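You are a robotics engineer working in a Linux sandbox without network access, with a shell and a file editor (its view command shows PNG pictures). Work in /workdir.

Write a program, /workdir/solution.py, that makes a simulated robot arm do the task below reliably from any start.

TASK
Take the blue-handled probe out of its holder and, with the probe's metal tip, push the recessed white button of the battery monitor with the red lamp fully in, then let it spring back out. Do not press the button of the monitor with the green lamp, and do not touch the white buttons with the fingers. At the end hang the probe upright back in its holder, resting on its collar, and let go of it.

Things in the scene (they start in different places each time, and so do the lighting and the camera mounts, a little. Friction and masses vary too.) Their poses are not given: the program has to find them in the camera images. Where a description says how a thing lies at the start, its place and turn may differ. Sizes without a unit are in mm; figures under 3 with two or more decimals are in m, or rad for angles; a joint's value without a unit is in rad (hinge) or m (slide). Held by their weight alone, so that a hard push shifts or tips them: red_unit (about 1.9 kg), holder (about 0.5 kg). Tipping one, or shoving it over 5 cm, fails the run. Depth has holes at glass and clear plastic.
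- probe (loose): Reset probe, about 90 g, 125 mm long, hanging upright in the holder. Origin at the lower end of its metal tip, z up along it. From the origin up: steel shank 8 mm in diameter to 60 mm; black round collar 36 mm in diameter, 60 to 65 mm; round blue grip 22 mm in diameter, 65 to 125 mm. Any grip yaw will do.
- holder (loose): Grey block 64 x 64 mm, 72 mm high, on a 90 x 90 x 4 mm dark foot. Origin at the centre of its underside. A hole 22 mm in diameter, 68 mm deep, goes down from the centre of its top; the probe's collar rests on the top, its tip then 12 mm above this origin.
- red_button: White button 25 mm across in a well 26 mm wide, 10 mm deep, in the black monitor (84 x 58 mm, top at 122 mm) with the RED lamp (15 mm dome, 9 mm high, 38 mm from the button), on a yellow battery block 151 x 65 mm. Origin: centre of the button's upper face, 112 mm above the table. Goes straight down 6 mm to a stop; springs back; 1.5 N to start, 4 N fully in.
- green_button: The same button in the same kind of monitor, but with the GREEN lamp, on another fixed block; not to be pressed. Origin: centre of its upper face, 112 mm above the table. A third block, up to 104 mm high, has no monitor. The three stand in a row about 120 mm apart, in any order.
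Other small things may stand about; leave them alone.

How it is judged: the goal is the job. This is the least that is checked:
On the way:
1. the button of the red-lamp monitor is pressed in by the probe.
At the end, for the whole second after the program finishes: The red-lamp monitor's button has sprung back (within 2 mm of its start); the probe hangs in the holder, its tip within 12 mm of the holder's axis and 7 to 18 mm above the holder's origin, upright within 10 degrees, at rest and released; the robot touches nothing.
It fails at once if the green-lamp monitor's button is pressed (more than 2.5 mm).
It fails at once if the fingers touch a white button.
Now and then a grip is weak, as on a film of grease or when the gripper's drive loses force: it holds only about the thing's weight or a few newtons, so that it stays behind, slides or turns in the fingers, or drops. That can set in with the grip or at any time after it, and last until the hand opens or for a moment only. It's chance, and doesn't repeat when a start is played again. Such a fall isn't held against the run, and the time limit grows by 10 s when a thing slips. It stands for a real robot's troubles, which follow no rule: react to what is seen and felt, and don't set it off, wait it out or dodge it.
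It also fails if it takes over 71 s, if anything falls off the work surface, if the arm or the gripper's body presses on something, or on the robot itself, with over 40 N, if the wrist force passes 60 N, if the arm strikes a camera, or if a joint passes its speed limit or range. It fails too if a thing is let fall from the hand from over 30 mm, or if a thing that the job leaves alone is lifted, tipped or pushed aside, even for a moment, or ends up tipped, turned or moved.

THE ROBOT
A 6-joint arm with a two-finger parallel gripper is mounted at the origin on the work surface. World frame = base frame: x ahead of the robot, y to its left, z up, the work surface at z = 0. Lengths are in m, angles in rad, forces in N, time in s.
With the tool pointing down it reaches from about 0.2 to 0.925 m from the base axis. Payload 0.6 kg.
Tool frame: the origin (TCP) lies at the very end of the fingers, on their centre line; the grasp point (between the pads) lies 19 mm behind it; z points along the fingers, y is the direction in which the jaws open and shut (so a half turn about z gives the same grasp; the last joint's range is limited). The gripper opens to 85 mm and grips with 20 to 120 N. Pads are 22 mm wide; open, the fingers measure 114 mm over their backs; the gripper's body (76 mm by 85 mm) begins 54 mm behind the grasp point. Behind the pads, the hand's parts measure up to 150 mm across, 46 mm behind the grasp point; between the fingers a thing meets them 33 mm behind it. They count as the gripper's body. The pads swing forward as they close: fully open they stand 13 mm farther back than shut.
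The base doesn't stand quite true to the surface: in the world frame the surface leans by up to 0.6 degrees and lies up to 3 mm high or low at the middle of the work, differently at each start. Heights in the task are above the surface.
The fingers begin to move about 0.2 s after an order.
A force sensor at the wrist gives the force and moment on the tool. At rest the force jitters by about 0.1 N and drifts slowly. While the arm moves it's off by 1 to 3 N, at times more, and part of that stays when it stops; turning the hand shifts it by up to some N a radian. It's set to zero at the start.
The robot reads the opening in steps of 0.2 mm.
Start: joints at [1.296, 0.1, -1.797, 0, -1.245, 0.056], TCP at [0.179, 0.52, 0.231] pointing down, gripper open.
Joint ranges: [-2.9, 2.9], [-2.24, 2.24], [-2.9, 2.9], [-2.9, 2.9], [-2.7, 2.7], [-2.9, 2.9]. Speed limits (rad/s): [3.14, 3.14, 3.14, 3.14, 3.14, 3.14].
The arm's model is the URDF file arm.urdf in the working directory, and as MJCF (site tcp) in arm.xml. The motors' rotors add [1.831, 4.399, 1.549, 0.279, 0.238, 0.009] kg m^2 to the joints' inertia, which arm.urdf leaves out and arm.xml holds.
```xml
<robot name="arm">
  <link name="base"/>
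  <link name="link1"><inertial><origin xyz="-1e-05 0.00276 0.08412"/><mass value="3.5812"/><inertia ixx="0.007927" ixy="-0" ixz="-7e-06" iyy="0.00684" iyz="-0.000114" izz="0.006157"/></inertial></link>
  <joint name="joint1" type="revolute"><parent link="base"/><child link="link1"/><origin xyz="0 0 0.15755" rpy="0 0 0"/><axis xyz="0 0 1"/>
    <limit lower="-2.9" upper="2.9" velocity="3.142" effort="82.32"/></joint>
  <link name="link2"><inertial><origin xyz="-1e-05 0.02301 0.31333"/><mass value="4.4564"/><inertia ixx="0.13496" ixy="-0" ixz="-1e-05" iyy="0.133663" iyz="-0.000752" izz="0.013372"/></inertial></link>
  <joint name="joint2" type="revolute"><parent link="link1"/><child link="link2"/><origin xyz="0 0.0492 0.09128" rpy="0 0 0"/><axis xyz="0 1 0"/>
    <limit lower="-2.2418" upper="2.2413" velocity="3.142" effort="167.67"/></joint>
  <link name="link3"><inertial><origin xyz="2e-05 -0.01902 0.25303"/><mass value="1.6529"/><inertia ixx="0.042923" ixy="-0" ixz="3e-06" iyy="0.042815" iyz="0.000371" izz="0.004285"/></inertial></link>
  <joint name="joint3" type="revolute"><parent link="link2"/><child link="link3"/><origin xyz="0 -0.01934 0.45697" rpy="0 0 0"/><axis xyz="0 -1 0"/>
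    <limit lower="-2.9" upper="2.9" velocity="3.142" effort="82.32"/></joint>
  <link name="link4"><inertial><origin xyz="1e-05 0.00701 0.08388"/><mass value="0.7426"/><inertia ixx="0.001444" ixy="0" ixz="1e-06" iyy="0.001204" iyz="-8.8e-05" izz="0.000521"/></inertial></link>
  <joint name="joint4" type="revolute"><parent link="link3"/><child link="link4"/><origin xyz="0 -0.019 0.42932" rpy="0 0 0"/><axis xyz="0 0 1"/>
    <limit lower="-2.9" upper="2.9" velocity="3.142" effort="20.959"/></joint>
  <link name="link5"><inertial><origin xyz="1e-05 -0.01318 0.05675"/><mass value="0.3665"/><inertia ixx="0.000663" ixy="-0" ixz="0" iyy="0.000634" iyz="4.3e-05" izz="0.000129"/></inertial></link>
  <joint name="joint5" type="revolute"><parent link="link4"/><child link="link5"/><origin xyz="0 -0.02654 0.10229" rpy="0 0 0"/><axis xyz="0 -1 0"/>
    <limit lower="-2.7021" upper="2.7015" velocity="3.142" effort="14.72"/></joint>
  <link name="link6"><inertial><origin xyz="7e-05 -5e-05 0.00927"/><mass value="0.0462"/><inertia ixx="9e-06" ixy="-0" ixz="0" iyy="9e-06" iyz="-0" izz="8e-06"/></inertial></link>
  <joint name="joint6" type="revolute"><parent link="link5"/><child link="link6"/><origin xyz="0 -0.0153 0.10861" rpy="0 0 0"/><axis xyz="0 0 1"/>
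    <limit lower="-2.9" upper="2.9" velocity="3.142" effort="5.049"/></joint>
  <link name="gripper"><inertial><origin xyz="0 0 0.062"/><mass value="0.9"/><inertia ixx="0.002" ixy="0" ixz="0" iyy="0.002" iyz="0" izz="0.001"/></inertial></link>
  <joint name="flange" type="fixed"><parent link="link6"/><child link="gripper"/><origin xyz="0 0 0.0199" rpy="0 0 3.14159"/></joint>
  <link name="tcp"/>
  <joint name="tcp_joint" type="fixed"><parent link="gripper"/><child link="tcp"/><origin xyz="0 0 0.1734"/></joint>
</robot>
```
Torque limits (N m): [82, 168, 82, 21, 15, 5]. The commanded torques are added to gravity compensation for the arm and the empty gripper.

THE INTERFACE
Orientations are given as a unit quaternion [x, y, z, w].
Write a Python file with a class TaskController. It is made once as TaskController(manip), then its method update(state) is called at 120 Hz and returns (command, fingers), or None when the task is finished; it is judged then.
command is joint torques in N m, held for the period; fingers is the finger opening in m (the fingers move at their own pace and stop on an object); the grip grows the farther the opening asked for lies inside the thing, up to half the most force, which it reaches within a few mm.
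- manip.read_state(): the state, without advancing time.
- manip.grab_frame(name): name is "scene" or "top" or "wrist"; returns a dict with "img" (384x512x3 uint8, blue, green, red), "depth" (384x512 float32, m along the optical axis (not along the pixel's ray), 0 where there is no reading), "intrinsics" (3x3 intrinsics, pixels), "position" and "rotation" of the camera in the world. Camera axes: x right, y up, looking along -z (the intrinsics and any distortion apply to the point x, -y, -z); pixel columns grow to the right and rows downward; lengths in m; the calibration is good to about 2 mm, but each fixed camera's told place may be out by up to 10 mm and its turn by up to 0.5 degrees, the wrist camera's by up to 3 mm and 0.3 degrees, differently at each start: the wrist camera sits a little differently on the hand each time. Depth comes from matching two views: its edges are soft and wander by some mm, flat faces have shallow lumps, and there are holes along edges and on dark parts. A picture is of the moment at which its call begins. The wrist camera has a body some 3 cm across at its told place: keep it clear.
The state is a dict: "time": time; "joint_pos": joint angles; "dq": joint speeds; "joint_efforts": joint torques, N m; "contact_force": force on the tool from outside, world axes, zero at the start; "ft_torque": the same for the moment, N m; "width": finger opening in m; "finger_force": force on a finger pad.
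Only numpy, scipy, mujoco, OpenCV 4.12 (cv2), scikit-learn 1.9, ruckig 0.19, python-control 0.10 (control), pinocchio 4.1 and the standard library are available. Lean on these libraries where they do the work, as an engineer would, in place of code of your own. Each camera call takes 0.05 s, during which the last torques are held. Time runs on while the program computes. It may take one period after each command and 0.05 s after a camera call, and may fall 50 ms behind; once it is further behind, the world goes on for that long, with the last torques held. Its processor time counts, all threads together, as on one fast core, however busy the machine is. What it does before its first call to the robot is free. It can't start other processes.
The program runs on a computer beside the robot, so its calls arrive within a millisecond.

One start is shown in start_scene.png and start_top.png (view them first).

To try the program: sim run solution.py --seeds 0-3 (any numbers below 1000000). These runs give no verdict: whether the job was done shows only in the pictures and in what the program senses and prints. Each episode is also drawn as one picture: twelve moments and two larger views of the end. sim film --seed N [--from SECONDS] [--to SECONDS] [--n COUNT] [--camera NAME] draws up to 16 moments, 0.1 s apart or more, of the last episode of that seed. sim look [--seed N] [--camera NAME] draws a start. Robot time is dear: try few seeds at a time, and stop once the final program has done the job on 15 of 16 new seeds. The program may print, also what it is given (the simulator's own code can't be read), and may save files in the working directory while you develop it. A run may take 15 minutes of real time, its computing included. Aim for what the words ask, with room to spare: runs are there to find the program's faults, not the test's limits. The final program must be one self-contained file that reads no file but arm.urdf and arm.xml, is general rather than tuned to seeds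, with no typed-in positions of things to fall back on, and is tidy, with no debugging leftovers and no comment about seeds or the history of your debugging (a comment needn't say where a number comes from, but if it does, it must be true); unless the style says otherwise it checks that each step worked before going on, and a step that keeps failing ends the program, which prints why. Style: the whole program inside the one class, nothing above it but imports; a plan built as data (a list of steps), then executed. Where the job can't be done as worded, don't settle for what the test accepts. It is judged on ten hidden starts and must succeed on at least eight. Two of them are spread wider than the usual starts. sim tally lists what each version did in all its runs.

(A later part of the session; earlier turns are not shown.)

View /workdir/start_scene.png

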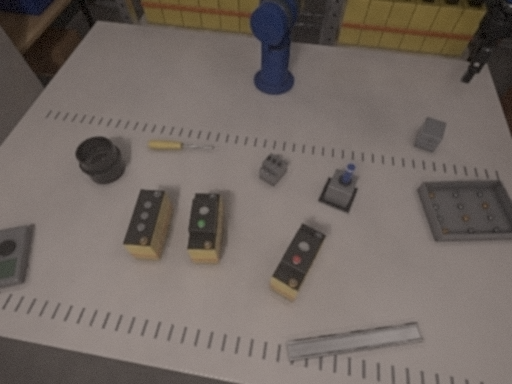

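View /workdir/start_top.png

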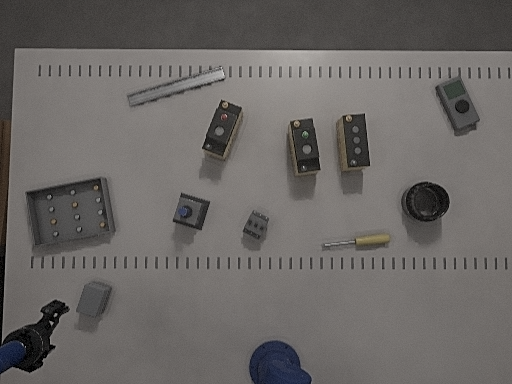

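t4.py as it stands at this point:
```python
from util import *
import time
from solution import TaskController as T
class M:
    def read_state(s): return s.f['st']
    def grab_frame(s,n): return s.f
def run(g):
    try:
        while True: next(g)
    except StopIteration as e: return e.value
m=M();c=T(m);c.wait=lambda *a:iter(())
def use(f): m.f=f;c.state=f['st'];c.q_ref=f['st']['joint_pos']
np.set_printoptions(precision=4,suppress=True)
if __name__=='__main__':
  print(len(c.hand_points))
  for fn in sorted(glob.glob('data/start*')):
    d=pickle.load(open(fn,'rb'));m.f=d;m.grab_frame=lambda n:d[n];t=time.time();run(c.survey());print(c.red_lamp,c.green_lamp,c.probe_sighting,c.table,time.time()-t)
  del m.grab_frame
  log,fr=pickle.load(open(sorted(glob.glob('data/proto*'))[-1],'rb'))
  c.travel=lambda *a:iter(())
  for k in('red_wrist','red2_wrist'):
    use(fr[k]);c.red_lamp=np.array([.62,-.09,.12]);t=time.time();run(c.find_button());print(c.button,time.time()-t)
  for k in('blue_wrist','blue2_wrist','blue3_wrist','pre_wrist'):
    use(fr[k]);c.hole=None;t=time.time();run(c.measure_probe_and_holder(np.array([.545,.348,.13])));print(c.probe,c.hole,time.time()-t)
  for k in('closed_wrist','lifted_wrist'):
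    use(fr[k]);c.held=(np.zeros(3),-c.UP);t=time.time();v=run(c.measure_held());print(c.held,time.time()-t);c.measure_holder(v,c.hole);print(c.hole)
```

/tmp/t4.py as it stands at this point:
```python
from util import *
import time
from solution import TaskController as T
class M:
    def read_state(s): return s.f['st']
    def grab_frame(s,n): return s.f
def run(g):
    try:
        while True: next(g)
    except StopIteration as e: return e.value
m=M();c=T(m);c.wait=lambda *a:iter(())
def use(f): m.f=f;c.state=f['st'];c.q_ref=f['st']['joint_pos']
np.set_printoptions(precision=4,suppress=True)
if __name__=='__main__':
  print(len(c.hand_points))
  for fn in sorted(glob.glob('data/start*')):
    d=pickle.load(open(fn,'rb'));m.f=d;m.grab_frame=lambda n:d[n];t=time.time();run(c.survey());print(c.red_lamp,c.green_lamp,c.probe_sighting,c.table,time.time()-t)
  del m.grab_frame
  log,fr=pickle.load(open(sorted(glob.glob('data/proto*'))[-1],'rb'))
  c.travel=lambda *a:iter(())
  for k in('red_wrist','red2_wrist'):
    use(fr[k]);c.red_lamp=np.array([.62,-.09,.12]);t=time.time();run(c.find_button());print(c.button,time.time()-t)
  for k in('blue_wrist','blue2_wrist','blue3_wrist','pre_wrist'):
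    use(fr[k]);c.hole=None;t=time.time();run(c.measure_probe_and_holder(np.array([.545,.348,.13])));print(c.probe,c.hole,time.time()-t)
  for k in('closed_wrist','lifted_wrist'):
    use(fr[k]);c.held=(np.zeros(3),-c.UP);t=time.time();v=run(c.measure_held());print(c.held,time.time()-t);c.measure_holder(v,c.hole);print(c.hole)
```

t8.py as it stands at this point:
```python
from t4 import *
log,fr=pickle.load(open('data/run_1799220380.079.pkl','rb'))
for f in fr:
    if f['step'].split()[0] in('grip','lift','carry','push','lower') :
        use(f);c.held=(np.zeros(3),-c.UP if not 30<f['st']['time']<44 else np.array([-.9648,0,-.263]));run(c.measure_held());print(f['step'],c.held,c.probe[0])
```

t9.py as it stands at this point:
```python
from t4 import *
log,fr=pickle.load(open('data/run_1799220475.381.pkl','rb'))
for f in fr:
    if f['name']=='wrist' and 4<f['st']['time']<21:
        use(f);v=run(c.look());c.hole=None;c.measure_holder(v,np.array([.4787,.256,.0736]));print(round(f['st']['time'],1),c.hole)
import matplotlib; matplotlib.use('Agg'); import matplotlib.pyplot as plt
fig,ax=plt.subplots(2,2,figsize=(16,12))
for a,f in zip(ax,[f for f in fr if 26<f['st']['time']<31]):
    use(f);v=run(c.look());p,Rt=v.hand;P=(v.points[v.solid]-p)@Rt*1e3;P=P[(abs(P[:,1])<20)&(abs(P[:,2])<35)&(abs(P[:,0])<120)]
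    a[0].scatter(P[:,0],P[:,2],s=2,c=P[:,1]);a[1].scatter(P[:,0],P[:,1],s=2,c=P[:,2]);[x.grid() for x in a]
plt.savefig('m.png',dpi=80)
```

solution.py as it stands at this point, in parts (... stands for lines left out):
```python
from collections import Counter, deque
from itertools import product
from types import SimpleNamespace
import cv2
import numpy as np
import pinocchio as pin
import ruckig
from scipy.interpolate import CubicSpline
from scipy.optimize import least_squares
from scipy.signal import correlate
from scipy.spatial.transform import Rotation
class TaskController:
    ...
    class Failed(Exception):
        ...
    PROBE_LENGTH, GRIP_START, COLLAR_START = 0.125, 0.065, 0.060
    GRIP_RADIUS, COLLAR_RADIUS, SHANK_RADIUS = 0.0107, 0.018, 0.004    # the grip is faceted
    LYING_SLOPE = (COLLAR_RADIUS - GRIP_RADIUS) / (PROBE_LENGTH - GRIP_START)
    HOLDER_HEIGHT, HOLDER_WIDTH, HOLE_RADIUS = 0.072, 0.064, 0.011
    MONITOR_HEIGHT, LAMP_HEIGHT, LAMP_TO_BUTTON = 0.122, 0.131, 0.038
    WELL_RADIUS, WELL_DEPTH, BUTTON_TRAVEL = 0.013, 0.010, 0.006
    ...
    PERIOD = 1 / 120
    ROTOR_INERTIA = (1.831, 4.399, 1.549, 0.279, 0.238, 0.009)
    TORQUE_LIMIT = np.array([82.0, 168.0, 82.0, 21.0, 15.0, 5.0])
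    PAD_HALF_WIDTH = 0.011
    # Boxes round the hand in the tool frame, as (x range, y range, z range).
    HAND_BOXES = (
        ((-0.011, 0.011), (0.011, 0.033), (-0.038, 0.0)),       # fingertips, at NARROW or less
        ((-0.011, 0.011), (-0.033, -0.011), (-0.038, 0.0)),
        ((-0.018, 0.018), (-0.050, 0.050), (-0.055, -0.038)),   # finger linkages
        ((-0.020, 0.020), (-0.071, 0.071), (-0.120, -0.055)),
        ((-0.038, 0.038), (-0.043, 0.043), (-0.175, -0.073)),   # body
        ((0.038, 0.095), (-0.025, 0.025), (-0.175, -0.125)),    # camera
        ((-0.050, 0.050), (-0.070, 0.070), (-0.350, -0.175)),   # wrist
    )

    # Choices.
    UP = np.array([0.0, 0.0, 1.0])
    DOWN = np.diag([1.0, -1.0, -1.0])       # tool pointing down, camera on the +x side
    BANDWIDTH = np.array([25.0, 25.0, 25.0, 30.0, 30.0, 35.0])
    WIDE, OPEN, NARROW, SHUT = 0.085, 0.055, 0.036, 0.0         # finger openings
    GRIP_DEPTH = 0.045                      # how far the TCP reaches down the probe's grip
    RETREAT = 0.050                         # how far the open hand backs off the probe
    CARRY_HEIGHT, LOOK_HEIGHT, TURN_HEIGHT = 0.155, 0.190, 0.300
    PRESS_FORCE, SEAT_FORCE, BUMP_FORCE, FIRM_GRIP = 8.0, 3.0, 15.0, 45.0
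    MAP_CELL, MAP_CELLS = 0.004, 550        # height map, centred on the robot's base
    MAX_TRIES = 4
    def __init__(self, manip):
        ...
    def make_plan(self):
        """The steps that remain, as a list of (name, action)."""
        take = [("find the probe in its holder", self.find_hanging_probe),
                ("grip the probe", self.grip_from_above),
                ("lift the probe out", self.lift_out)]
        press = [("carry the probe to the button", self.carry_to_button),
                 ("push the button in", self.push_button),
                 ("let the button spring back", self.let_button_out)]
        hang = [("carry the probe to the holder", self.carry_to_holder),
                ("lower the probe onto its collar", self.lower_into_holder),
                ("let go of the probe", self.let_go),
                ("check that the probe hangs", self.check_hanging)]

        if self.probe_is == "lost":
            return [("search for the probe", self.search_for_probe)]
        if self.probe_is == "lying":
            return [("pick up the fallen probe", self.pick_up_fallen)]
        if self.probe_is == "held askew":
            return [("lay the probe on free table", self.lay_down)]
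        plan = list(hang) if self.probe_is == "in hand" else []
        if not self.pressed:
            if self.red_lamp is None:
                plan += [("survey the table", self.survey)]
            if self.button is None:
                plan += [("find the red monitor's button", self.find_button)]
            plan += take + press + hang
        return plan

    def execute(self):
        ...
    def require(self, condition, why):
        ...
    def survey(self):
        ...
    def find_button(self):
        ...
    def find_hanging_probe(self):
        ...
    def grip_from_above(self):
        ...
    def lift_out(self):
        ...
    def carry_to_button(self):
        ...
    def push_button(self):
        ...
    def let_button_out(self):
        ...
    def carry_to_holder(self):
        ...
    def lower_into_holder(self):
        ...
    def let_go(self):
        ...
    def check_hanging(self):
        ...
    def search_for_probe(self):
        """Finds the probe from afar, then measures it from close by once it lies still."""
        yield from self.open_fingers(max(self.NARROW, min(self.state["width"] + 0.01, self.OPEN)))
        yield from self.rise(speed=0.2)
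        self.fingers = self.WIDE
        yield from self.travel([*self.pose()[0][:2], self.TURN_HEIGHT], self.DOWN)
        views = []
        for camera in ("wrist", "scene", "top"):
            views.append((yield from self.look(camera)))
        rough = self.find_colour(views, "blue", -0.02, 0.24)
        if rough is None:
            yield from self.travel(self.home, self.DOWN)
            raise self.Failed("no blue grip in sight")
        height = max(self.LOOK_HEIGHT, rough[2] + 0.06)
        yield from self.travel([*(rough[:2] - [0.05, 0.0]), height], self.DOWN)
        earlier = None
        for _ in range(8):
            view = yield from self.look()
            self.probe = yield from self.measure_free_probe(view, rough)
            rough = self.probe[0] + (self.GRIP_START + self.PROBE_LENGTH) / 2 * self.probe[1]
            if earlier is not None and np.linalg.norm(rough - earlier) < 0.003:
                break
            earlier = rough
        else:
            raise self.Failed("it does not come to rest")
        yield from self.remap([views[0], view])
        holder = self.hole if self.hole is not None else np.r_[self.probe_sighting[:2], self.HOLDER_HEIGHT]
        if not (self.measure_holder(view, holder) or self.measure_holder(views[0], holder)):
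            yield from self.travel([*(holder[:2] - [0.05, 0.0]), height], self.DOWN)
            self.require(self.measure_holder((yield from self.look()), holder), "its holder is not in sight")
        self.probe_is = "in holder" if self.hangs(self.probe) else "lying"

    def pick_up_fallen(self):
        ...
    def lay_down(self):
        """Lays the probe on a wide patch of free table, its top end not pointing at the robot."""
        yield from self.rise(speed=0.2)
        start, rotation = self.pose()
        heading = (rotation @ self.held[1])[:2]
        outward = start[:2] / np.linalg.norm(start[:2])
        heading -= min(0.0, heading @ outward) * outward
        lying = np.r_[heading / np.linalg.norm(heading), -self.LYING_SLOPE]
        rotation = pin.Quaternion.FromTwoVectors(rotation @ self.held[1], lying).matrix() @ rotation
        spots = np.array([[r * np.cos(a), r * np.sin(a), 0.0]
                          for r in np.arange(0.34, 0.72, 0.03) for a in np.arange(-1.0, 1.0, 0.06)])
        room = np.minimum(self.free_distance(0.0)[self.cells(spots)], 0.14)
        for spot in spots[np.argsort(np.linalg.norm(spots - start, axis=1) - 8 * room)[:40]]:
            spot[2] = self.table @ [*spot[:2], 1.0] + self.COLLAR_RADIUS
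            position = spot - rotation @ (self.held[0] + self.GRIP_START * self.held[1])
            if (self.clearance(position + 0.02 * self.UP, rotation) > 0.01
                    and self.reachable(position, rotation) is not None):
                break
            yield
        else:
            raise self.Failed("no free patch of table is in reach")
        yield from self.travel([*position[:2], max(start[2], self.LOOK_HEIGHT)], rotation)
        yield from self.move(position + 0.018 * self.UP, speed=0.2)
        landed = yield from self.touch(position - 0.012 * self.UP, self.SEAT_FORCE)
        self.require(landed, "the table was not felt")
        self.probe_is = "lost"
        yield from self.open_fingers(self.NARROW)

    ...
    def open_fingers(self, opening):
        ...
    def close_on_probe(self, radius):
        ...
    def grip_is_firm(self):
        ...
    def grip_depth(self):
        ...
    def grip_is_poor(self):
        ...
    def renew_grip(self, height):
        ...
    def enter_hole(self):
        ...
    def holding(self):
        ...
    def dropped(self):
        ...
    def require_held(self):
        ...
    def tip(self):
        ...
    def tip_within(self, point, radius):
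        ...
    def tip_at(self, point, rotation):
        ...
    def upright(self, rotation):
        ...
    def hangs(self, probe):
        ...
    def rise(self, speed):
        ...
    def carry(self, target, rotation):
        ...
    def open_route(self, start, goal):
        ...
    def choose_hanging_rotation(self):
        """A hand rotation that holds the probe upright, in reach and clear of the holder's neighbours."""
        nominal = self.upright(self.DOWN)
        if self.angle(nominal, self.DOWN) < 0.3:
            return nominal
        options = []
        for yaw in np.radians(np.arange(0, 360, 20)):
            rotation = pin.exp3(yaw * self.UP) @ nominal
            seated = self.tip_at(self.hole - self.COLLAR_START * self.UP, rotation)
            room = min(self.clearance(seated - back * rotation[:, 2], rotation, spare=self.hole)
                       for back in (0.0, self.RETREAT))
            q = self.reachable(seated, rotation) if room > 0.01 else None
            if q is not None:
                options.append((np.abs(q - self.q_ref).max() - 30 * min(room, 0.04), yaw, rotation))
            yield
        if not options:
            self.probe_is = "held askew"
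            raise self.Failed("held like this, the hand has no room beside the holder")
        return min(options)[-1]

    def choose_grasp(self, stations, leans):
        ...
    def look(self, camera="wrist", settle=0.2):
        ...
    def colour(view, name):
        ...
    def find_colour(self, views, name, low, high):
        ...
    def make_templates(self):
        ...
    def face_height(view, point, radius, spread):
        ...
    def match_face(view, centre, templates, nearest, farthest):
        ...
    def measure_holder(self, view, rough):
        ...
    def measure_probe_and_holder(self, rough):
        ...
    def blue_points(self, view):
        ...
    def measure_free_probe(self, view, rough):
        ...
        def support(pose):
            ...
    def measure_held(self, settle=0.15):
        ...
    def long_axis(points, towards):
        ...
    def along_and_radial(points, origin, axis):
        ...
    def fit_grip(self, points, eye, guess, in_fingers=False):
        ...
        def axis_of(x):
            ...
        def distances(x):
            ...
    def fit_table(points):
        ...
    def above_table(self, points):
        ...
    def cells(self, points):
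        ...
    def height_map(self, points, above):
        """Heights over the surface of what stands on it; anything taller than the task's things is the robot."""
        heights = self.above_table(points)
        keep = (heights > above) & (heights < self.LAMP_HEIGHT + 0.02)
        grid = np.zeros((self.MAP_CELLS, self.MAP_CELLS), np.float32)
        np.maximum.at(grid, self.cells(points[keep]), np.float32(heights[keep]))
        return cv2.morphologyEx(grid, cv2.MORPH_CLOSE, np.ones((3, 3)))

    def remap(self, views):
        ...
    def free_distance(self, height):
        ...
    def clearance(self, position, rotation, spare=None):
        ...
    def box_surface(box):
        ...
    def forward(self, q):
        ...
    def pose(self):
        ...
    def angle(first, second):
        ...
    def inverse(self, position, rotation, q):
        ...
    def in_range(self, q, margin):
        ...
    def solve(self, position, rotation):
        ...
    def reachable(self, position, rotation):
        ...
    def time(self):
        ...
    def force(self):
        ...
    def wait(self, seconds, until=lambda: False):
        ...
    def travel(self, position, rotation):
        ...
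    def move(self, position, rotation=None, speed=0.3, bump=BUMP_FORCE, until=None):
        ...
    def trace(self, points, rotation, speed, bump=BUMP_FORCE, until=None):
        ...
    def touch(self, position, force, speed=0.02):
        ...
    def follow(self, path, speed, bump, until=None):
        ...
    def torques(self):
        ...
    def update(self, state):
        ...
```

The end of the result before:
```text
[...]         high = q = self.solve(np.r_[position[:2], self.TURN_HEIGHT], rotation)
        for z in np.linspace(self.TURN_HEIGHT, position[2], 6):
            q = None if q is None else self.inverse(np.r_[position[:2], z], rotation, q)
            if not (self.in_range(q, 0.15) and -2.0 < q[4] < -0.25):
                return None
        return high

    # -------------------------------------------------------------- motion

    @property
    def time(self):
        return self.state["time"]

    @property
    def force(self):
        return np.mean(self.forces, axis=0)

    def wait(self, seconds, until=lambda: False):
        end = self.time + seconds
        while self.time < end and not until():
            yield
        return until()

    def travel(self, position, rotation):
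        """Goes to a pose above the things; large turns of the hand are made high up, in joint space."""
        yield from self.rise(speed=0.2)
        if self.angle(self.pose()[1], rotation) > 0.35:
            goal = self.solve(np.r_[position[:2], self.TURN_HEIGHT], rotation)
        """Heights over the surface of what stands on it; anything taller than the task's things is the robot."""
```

```bash
cd /workdir; cat > t13.py <<'E'
from t4 import *
import sys
def replay(fn,which):
    log,fr=pickle.load(open(fn,'rb'))
    c.travel=lambda *a:iter(());c.open_fingers=lambda *a:iter(());c.rise=lambda **a:iter(())
    class MM:
        def read_state(s): s.f=next(s.it);c.state=s.f['st'];return s.f['st']
        def grab_frame(s,n): return s.f
    c.manip=MM();c.manip.it=iter(fr);c.state=fr[0]['st'];c.q_ref=c.state['joint_pos'];c.home=c.pose()[0];c.hole=None
    run(c.survey());run(c.find_button());run(c.find_hanging_probe())
    starts=[i-1 for i,f in enumerate(fr) if f['name']=='scene' and i>1]
    c.manip.it=iter(fr[starts[which]:]);run(c.search_for_probe());c.q_ref=c.state['joint_pos']
    print(fn[-10:],c.probe)
    for lean in (45,60,75,90):
        g=run(c.choose_grasp((.097,.11),(lean,)))
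        if g is None:
            r=c.reachable;c.reachable=lambda *a:1;g2=run(c.choose_grasp((.097,.11),(lean,)));c.reachable=r
            print('  ',lean,'unreachable' if g2 else 'no clearance');continue
        p,Rt,_=g;c.held=Rt.T@(c.probe[0]-p),Rt.T@c.probe[1]
        try: run(c.choose_hanging_rotation());h='hangable'
        except c.Failed: h='NOT hangable'
        print('  ',lean,(c.held[0]+.097*c.held[1]).round(4),c.held[1].round(2),'clear',round(c.clearance(p,Rt),4),h)
for fn,w in (('data/run_1799221613.779.pkl',0),('data/run_1799221613.779.pkl',1),('data/run_1799221332.761.pkl',0),('data/run_1799220380.079.pkl',1),('data/run_1799220475.381.pkl',0)):
    try: replay(fn,w)
    except (AssertionError,RuntimeError,c.Failed) as e: print(fn,repr(e))
E
python t13.py
```

```text
13.779.pkl (array([0.6875, 0.1485, 0.0288]), array([ 0.9619, -0.2486, -0.1135]))
   45 unreachable
   60 unreachable
   75 unreachable
   90 [-0.     0.    -0.005] [-1.  0. -0.] clear 0.0076 hangable
13.779.pkl (array([0.6001, 0.2396, 0.0287]), array([ 0.9548, -0.2743, -0.1143]))
   45 unreachable
   60 unreachable
   75 [ 0.     0.    -0.005] [-0.97 -0.   -0.26] clear 0.0052 hangable
   90 [-0.     0.    -0.005] [-1. -0. -0.] clear 0.0076 hangable
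32.761.pkl (array([0.5805, 0.2969, 0.033 ]), array([-0.787 ,  0.6044, -0.1236]))
   45 [ 0. -0.  0.] [-0.71 -0.   -0.71] clear 0.0052 hangable
   60 [ 0.    -0.    -0.005] [-0.87 -0.   -0.5 ] clear 0.0033 hangable
   75 [ 0.     0.    -0.005] [-0.97 -0.   -0.26] clear 0.0051 hangable
   90 [ 0.     0.    -0.005] [-1. -0. -0.] clear 0.0076 hangable
80.079.pkl (array([0.4004, 0.2818, 0.03  ]), array([ 0.875 , -0.4688, -0.1211]))
   45 [ 0.  0. -0.] [-0.71  0.   -0.71] clear 0.005 hangable
   60 [-0.     0.    -0.005] [-0.87  0.   -0.5 ] clear 0.003 hangable
   75 [-0.     0.    -0.005] [-0.97  0.   -0.26] clear 0.0049 hangable
   90 [-0.     0.    -0.005] [-1.  0. -0.] clear 0.0074 hangable
75.381.pkl (array([0.4718, 0.1859, 0.0274]), array([-0.0994, -0.9864, -0.1311]))
   45 no clearance
   60 no clearance
   75 no clearance
   90 [ 0.    -0.    -0.005] [-1. -0. -0.] clear 0.0078 hangable
```

```bash
cd /workdir; python - <<'E'
s=open('solution.py').read()
def rep(a,b):
    global s
    assert s.count(a)==1,(s.count(a),a)
    s=s.replace(a,b)
rep('''its top end not pointing at the robot."""''','''side-on to the robot, where it is easy to take."""''')
rep('''        heading = (rotation @ self.held[1])[:2]
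        outward = start[:2] / np.linalg.norm(start[:2])
        heading -= min(0.0, heading @ outward) * outward
        lying = np.r_[heading / np.linalg.norm(heading), -self.LYING_SLOPE]
        rotation = pin.Quaternion.FromTwoVectors(rotation @ self.held[1], lying).matrix() @ rotation
''','''        axis = rotation @ self.held[1]
        lying = np.r_[axis[:2] / np.linalg.norm(axis[:2]), -self.LYING_SLOPE]
        level = pin.Quaternion.FromTwoVectors(axis, lying).matrix() @ rotation
''')
rep('''        for spot in spots[np.argsort(np.linalg.norm(spots - start, axis=1) - 8 * room)[:40]]:
''','''        best = spots[np.argsort(np.linalg.norm(spots - start, axis=1) - 8 * room)[:25]]
        for side_on, spot in product((True, False), best):
            turn = (np.arctan2(spot[1], spot[0]) - np.arctan2(axis[1], axis[0])) % np.pi - np.pi / 2
            rotation = pin.exp3(side_on * turn * self.UP) @ level
''')
rep("((0.038, 0.095)","((0.038, 0.091)")
rep("if room > 0.01 else","if room > 0.007 else")
rep('''"""Heights over the surface of what stands on it; anything taller than the task's things is the robot."""''','''"""Heights of what stands on the surface; anything well above the lamps is the robot."""''')
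open('solution.py','w').write(s)
E
. inj.sh; inj "carry the probe to the button" 0.35 4 | cut -c1-170 | grep -v match
```

```text
seed 4: ran (70.71 s, 0.28 s of it while the program computed)
  peaks (forces smoothed over 0.04 s; joint_speed as a share of its limit): {'wrist_N': 9.43, 'joint_speed': 0.58}
  printed:
      [ 0.13] survey the table: F=[ 0. -0.  0.] held=None tip=None hole=None btn=None
      [ 4.23] find the red monitor's button: F=[ 0.2  2.3 -0.1] held=None tip=None hole=None btn=[608.9, -266.2, 125.9]
      [ 6.13] find the probe in its holder: F=[ 0.1  2.3 -0.2] held=None tip=[635.5, 305.0, 14.7] hole=[628.8, 307.1, 75.2] btn=[608.9, -266.2, 125.9]
      [ 8.00] grip the probe: F=[0.6 2.8 3.3] held=[[-1.2, -0.0, 80.6], [3.9, 0.0, -1000.0]] tip=[632.5, 306.6, 14.2] hole=[628.8, 307.1, 75.2] btn=[608.9, -266.2, 125.9]
      8.5 s  could not lift the probe out: the probe has slipped out of the fingers
      [11.78] search for the probe: F=[-0.1  2.3  0.1] held=[[-1.2, -0.0, 80.6], [3.9, 0.0, -1000.0]] tip=[633.7, 305.7, 14.7] hole=[628.8, 306.9, 75.0] btn=[608.9, -266.
      [12.47] find the probe in its holder: F=[ 0.2  2.3 -0. ] held=[[-1.2, -0.0, 80.6], [3.9, 0.0, -1000.0]] tip=[632.4, 305.7, 14.7] hole=[628.9, 307.2, 75.1] btn=[608.
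      [14.33] grip the probe: F=[0.4 2.9 3.6] held=[[-0.3, 0.0, 80.6], [3.1, 0.0, -1000.0]] tip=[632.4, 307.0, 14.3] hole=[628.9, 307.2, 75.1] btn=[608.9, -266.2, 125.9]
      [15.53] lift the probe out: F=[ 0.1  2.2 -0.7] held=[[0.3, 0.2, 80.6], [-3.1, -0.0, -1000.0]] tip=[632.8, 306.8, 155.0] hole=[628.9, 307.2, 75.1] btn=[608.9, -266.2
     16.6 s  could not carry the probe to the button: the probe has slipped out of the fingers
      [19.76] search for the probe: F=[ 0.1  2.3 -0.1] held=[[0.3, 0.2, 80.6], [-3.1, -0.0, -1000.0]] tip=[446.3, -8.4, 30.1] hole=[625.4, 303.2, 75.2] btn=[608.9, -266.2
      [26.33] pick up the fallen probe: F=[ 0.4  2.8 -1.7] held=[[-77.9, -0.0, -50.0], [866.0, 0.0, 500.0]] tip=[446.3, -8.4, 30.1] hole=[625.4, 303.2, 75.2] btn=[608.9, 
      [31.45] lay the probe on free table: F=[ 1.7  3.  -0.8] held=[[-77.9, -0.0, -50.0], [866.0, 0.0, 500.0]] tip=[446.3, -8.4, 30.1] hole=[625.4, 303.2, 75.2] btn=[608.
      [36.87] search for the probe: F=[ 0.3  2.1 -0.2] held=[[-77.9, -0.0, -50.0], [866.0, 0.0, 500.0]] tip=[425.6, 305.0, 31.5] hole=[626.4, 307.2, 75.2] btn=[608.9, -26
      [44.07] pick up the fallen probe: F=[ 1.8 -1.  -2.5] held=[[66.6, 0.1, 71.1], [-687.7, -0.0, -726.0]] tip=[425.4, 305.7, 164.8] hole=[626.4, 307.2, 75.2] btn=[608.9
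      [47.08] carry the probe to the holder: F=[0.8 0.5 0.1] held=[[66.6, 0.0, 70.7], [-689.8, -0.0, -724.0]] tip=[626.4, 307.6, 155.2] hole=[627.4, 308.2, 74.5] btn=[608
      [49.73] lower the probe onto its collar: F=[1.  0.7 2.1] held=[[66.9, 0.0, 70.0], [-694.7, -0.0, -719.3]] tip=[627.5, 308.6, 13.8] hole=[627.4, 308.2, 74.5] btn=[60
      [50.71] let go of the probe: F=[0.8 0.3 0.4] held=[[66.9, 0.0, 70.0], [-694.7, -0.0, -719.3]] tip=[627.5, 308.6, 13.8] hole=[627.4, 308.2, 74.5] btn=[608.9, -266.2,
      [54.07] check that the probe hangs: F=[ 0.2  2.2 -0.5] held=[[66.9, 0.0, 70.0], [-694.7, -0.0, -719.3]] tip=[631.1, 307.3, 14.8] hole=[629.4, 307.0, 75.1] btn=[608.
      [54.53] find the probe in its holder: F=[ 0.1  2.2 -0.3] held=[[66.9, 0.0, 70.0], [-694.7, -0.0, -719.3]] tip=[629.0, 305.9, 14.8] hole=[628.8, 307.1, 75.2] btn=[60
      [56.39] grip the probe: F=[0.4 2.4 3. ] held=[[0.4, -0.0, 80.7], [1.3, -0.0, -1000.0]] tip=[629.6, 307.7, 14.2] hole=[628.8, 307.1, 75.2] btn=[608.9, -266.2, 125.9]
      [57.58] lift the probe out: F=[ 0.4  2.2 -1. ] held=[[0.3, -0.0, 80.7], [2.6, -0.0, -1000.0]] tip=[629.4, 307.7, 155.0] hole=[628.8, 307.1, 75.2] btn=[608.9, -266.2
      [59.91] carry the probe to the button: F=[ 0.4  2.1 -0.8] held=[[1.0, -0.0, 80.6], [-3.3, -0.0, -1000.0]] tip=[609.6, -266.3, 155.1] hole=[628.8, 307.1, 75.2] btn=[
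     61.4 s  pushed: tip -0.7 mm from the button's stop, hard contact
      [61.37] push the button in: F=[-1.   3.3  9.1] held=[[0.3, -0.0, 80.6], [3.4, -0.0, -1000.0]] tip=[608.5, -266.3, 109.2] hole=[628.8, 307.1, 75.2] btn=[608.9, -266.
      [62.12] let the button spring back: F=[ 0.3  2.2 -1.1] held=[[0.2, -0.1, 80.6], [3.2, 0.0, -1000.0]] tip=[608.1, -266.2, 154.0] hole=[628.8, 307.1, 75.2] btn=[608.9
      [64.44] carry the probe to the holder: F=[ 0.4  1.9 -0.9] held=[[0.4, 0.2, 80.6], [1.3, -0.0, -1000.0]] tip=[629.1, 306.9, 155.0] hole=[630.2, 307.4, 75.1] btn=[608
      [67.07] lower the probe onto its collar: F=[-0.1  1.9  3. ] held=[[0.3, 0.0, 80.7], [3.3, -0.0, -1000.0]] tip=[630.3, 307.6, 14.2] hole=[630.2, 307.4, 75.1] btn=[60
      [68.04] let go of the probe: F=[ 0.4  2.2 -0.2] held=[[0.3, 0.0, 80.7], [3.3, -0.0, -1000.0]] tip=[630.3, 307.6, 14.2] hole=[630.2, 307.4, 75.1] btn=[608.9, -266.2,
      [69.12] check that the probe hangs: F=[ 0.2  2.1 -0.1] held=[[0.3, 0.0, 80.7], [3.3, -0.0, -1000.0]] tip=[630.7, 308.1, 14.8] hole=[628.4, 306.7, 75.2] btn=[608.9, 
     69.1 s  done: the button was pressed and the probe hangs in its holder
    data/run_1799221758.264.pkl
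seed 4 drawn, picture: /workdir/pics/film_31_4.png
1 run
```

```bash
cd /workdir; python - <<'E'
s=open('solution.py').read()
def rep(a,b):
    global s
    assert s.count(a)==1,(s.count(a),a)
    s=s.replace(a,b)
rep('''        holder = self.hole if self.hole is not None else np.r_[self.probe_sighting[:2], self.HOLDER_HEIGHT]
''','''        known = self.hole
        holder = known if known is not None else np.r_[self.probe_sighting[:2], self.HOLDER_HEIGHT]
''')
rep('''"its holder is not in sight")
''','''"its holder is not in sight")
        if known is not None and np.linalg.norm(self.hole - known) < 0.006:
            self.hole = known       # it has not moved, and was measured better from straight above
''')
open('solution.py','w').write(s)
E
md5sum solution.py; sim run solution.py --seeds 100-107
```

```text
aa72f6c6a26ed32d3d52ab7bb98614b5  solution.py
seed 100: ran (19.67 s)
  peaks (forces smoothed over 0.04 s; joint_speed as a share of its limit): {'wrist_N': 8.58, 'joint_speed': 0.32}
  printed:
     11.2 s  pushed: tip -0.3 mm from the button's stop, hard contact
     18.4 s  done: the button was pressed and the probe hangs in its holder
seed 101: ran (19.74 s)
  peaks (forces smoothed over 0.04 s; joint_speed as a share of its limit): {'wrist_N': 8.42, 'joint_speed': 0.3}
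  printed:
     11.3 s  pushed: tip -1.1 mm from the button's stop, hard contact
     18.4 s  done: the button was pressed and the probe hangs in its holder
seed 102: ran (21.02 s)
  peaks (forces smoothed over 0.04 s; joint_speed as a share of its limit): {'wrist_N': 9.12, 'joint_speed': 0.45}
  printed:
     12.1 s  pushed: tip -0.2 mm from the button's stop, hard contact
     19.7 s  done: the button was pressed and the probe hangs in its holder
seed 103: ran (19.28 s)
  peaks (forces smoothed over 0.04 s; joint_speed as a share of its limit): {'wrist_N': 8.67, 'joint_speed': 0.29}
  printed:
     11.2 s  pushed: tip -0.7 mm from the button's stop, hard contact
     18.0 s  done: the button was pressed and the probe hangs in its holder
seed 104: ran (29.68 s)
  peaks (forces smoothed over 0.04 s; joint_speed as a share of its limit): {'wrist_N': 8.69, 'joint_speed': 0.36}
  printed:
      9.2 s  could not lift the probe out: the grip is weak, or the probe has slid in it
     20.9 s  pushed: tip +0.6 mm from the button's stop, hard contact
     28.4 s  done: the button was pressed and the probe hangs in its holder
seed 105: ran (20.72 s)
  peaks (forces smoothed over 0.04 s; joint_speed as a share of its limit): {'wrist_N': 8.83, 'joint_speed': 0.32}
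  printed:
     12.0 s  pushed: tip -0.4 mm from the button's stop, hard contact
     19.4 s  done: the button was pressed and the probe hangs in its holder
seed 106: ran (19.56 s)
  peaks (forces smoothed over 0.04 s; joint_speed as a share of its limit): {'wrist_N': 8.6, 'joint_speed': 0.27}
  printed:
     11.3 s  pushed: tip -0.2 mm from the button's stop, hard contact
     18.3 s  done: the button was pressed and the probe hangs in its holder
seed 107: ran (28.32 s)
  peaks (forces smoothed over 0.04 s; joint_speed as a share of its limit): {'wrist_N': 9.47, 'joint_speed': 0.34}
  printed:
      8.3 s  could not lift the probe out: the grip is weak, or the probe has slid in it
     19.8 s  pushed: tip -0.2 mm from the button's stop, hard contact
     27.0 s  done: the button was pressed and the probe hangs in its holder
seed 100 drawn, picture: /workdir/pics/film_39_100.png
seed 101 drawn, picture: /workdir/pics/film_39_101.png
seed 102 drawn, picture: /workdir/pics/film_39_102.png
seed 103 drawn, picture: /workdir/pics/film_39_103.png
seed 104 drawn, picture: /workdir/pics/film_39_104.png
seed 105 drawn, picture: /workdir/pics/film_39_105.png
seed 106 drawn, picture: /workdir/pics/film_39_106.png
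seed 107 drawn, picture: /workdir/pics/film_39_107.png
8 run
```

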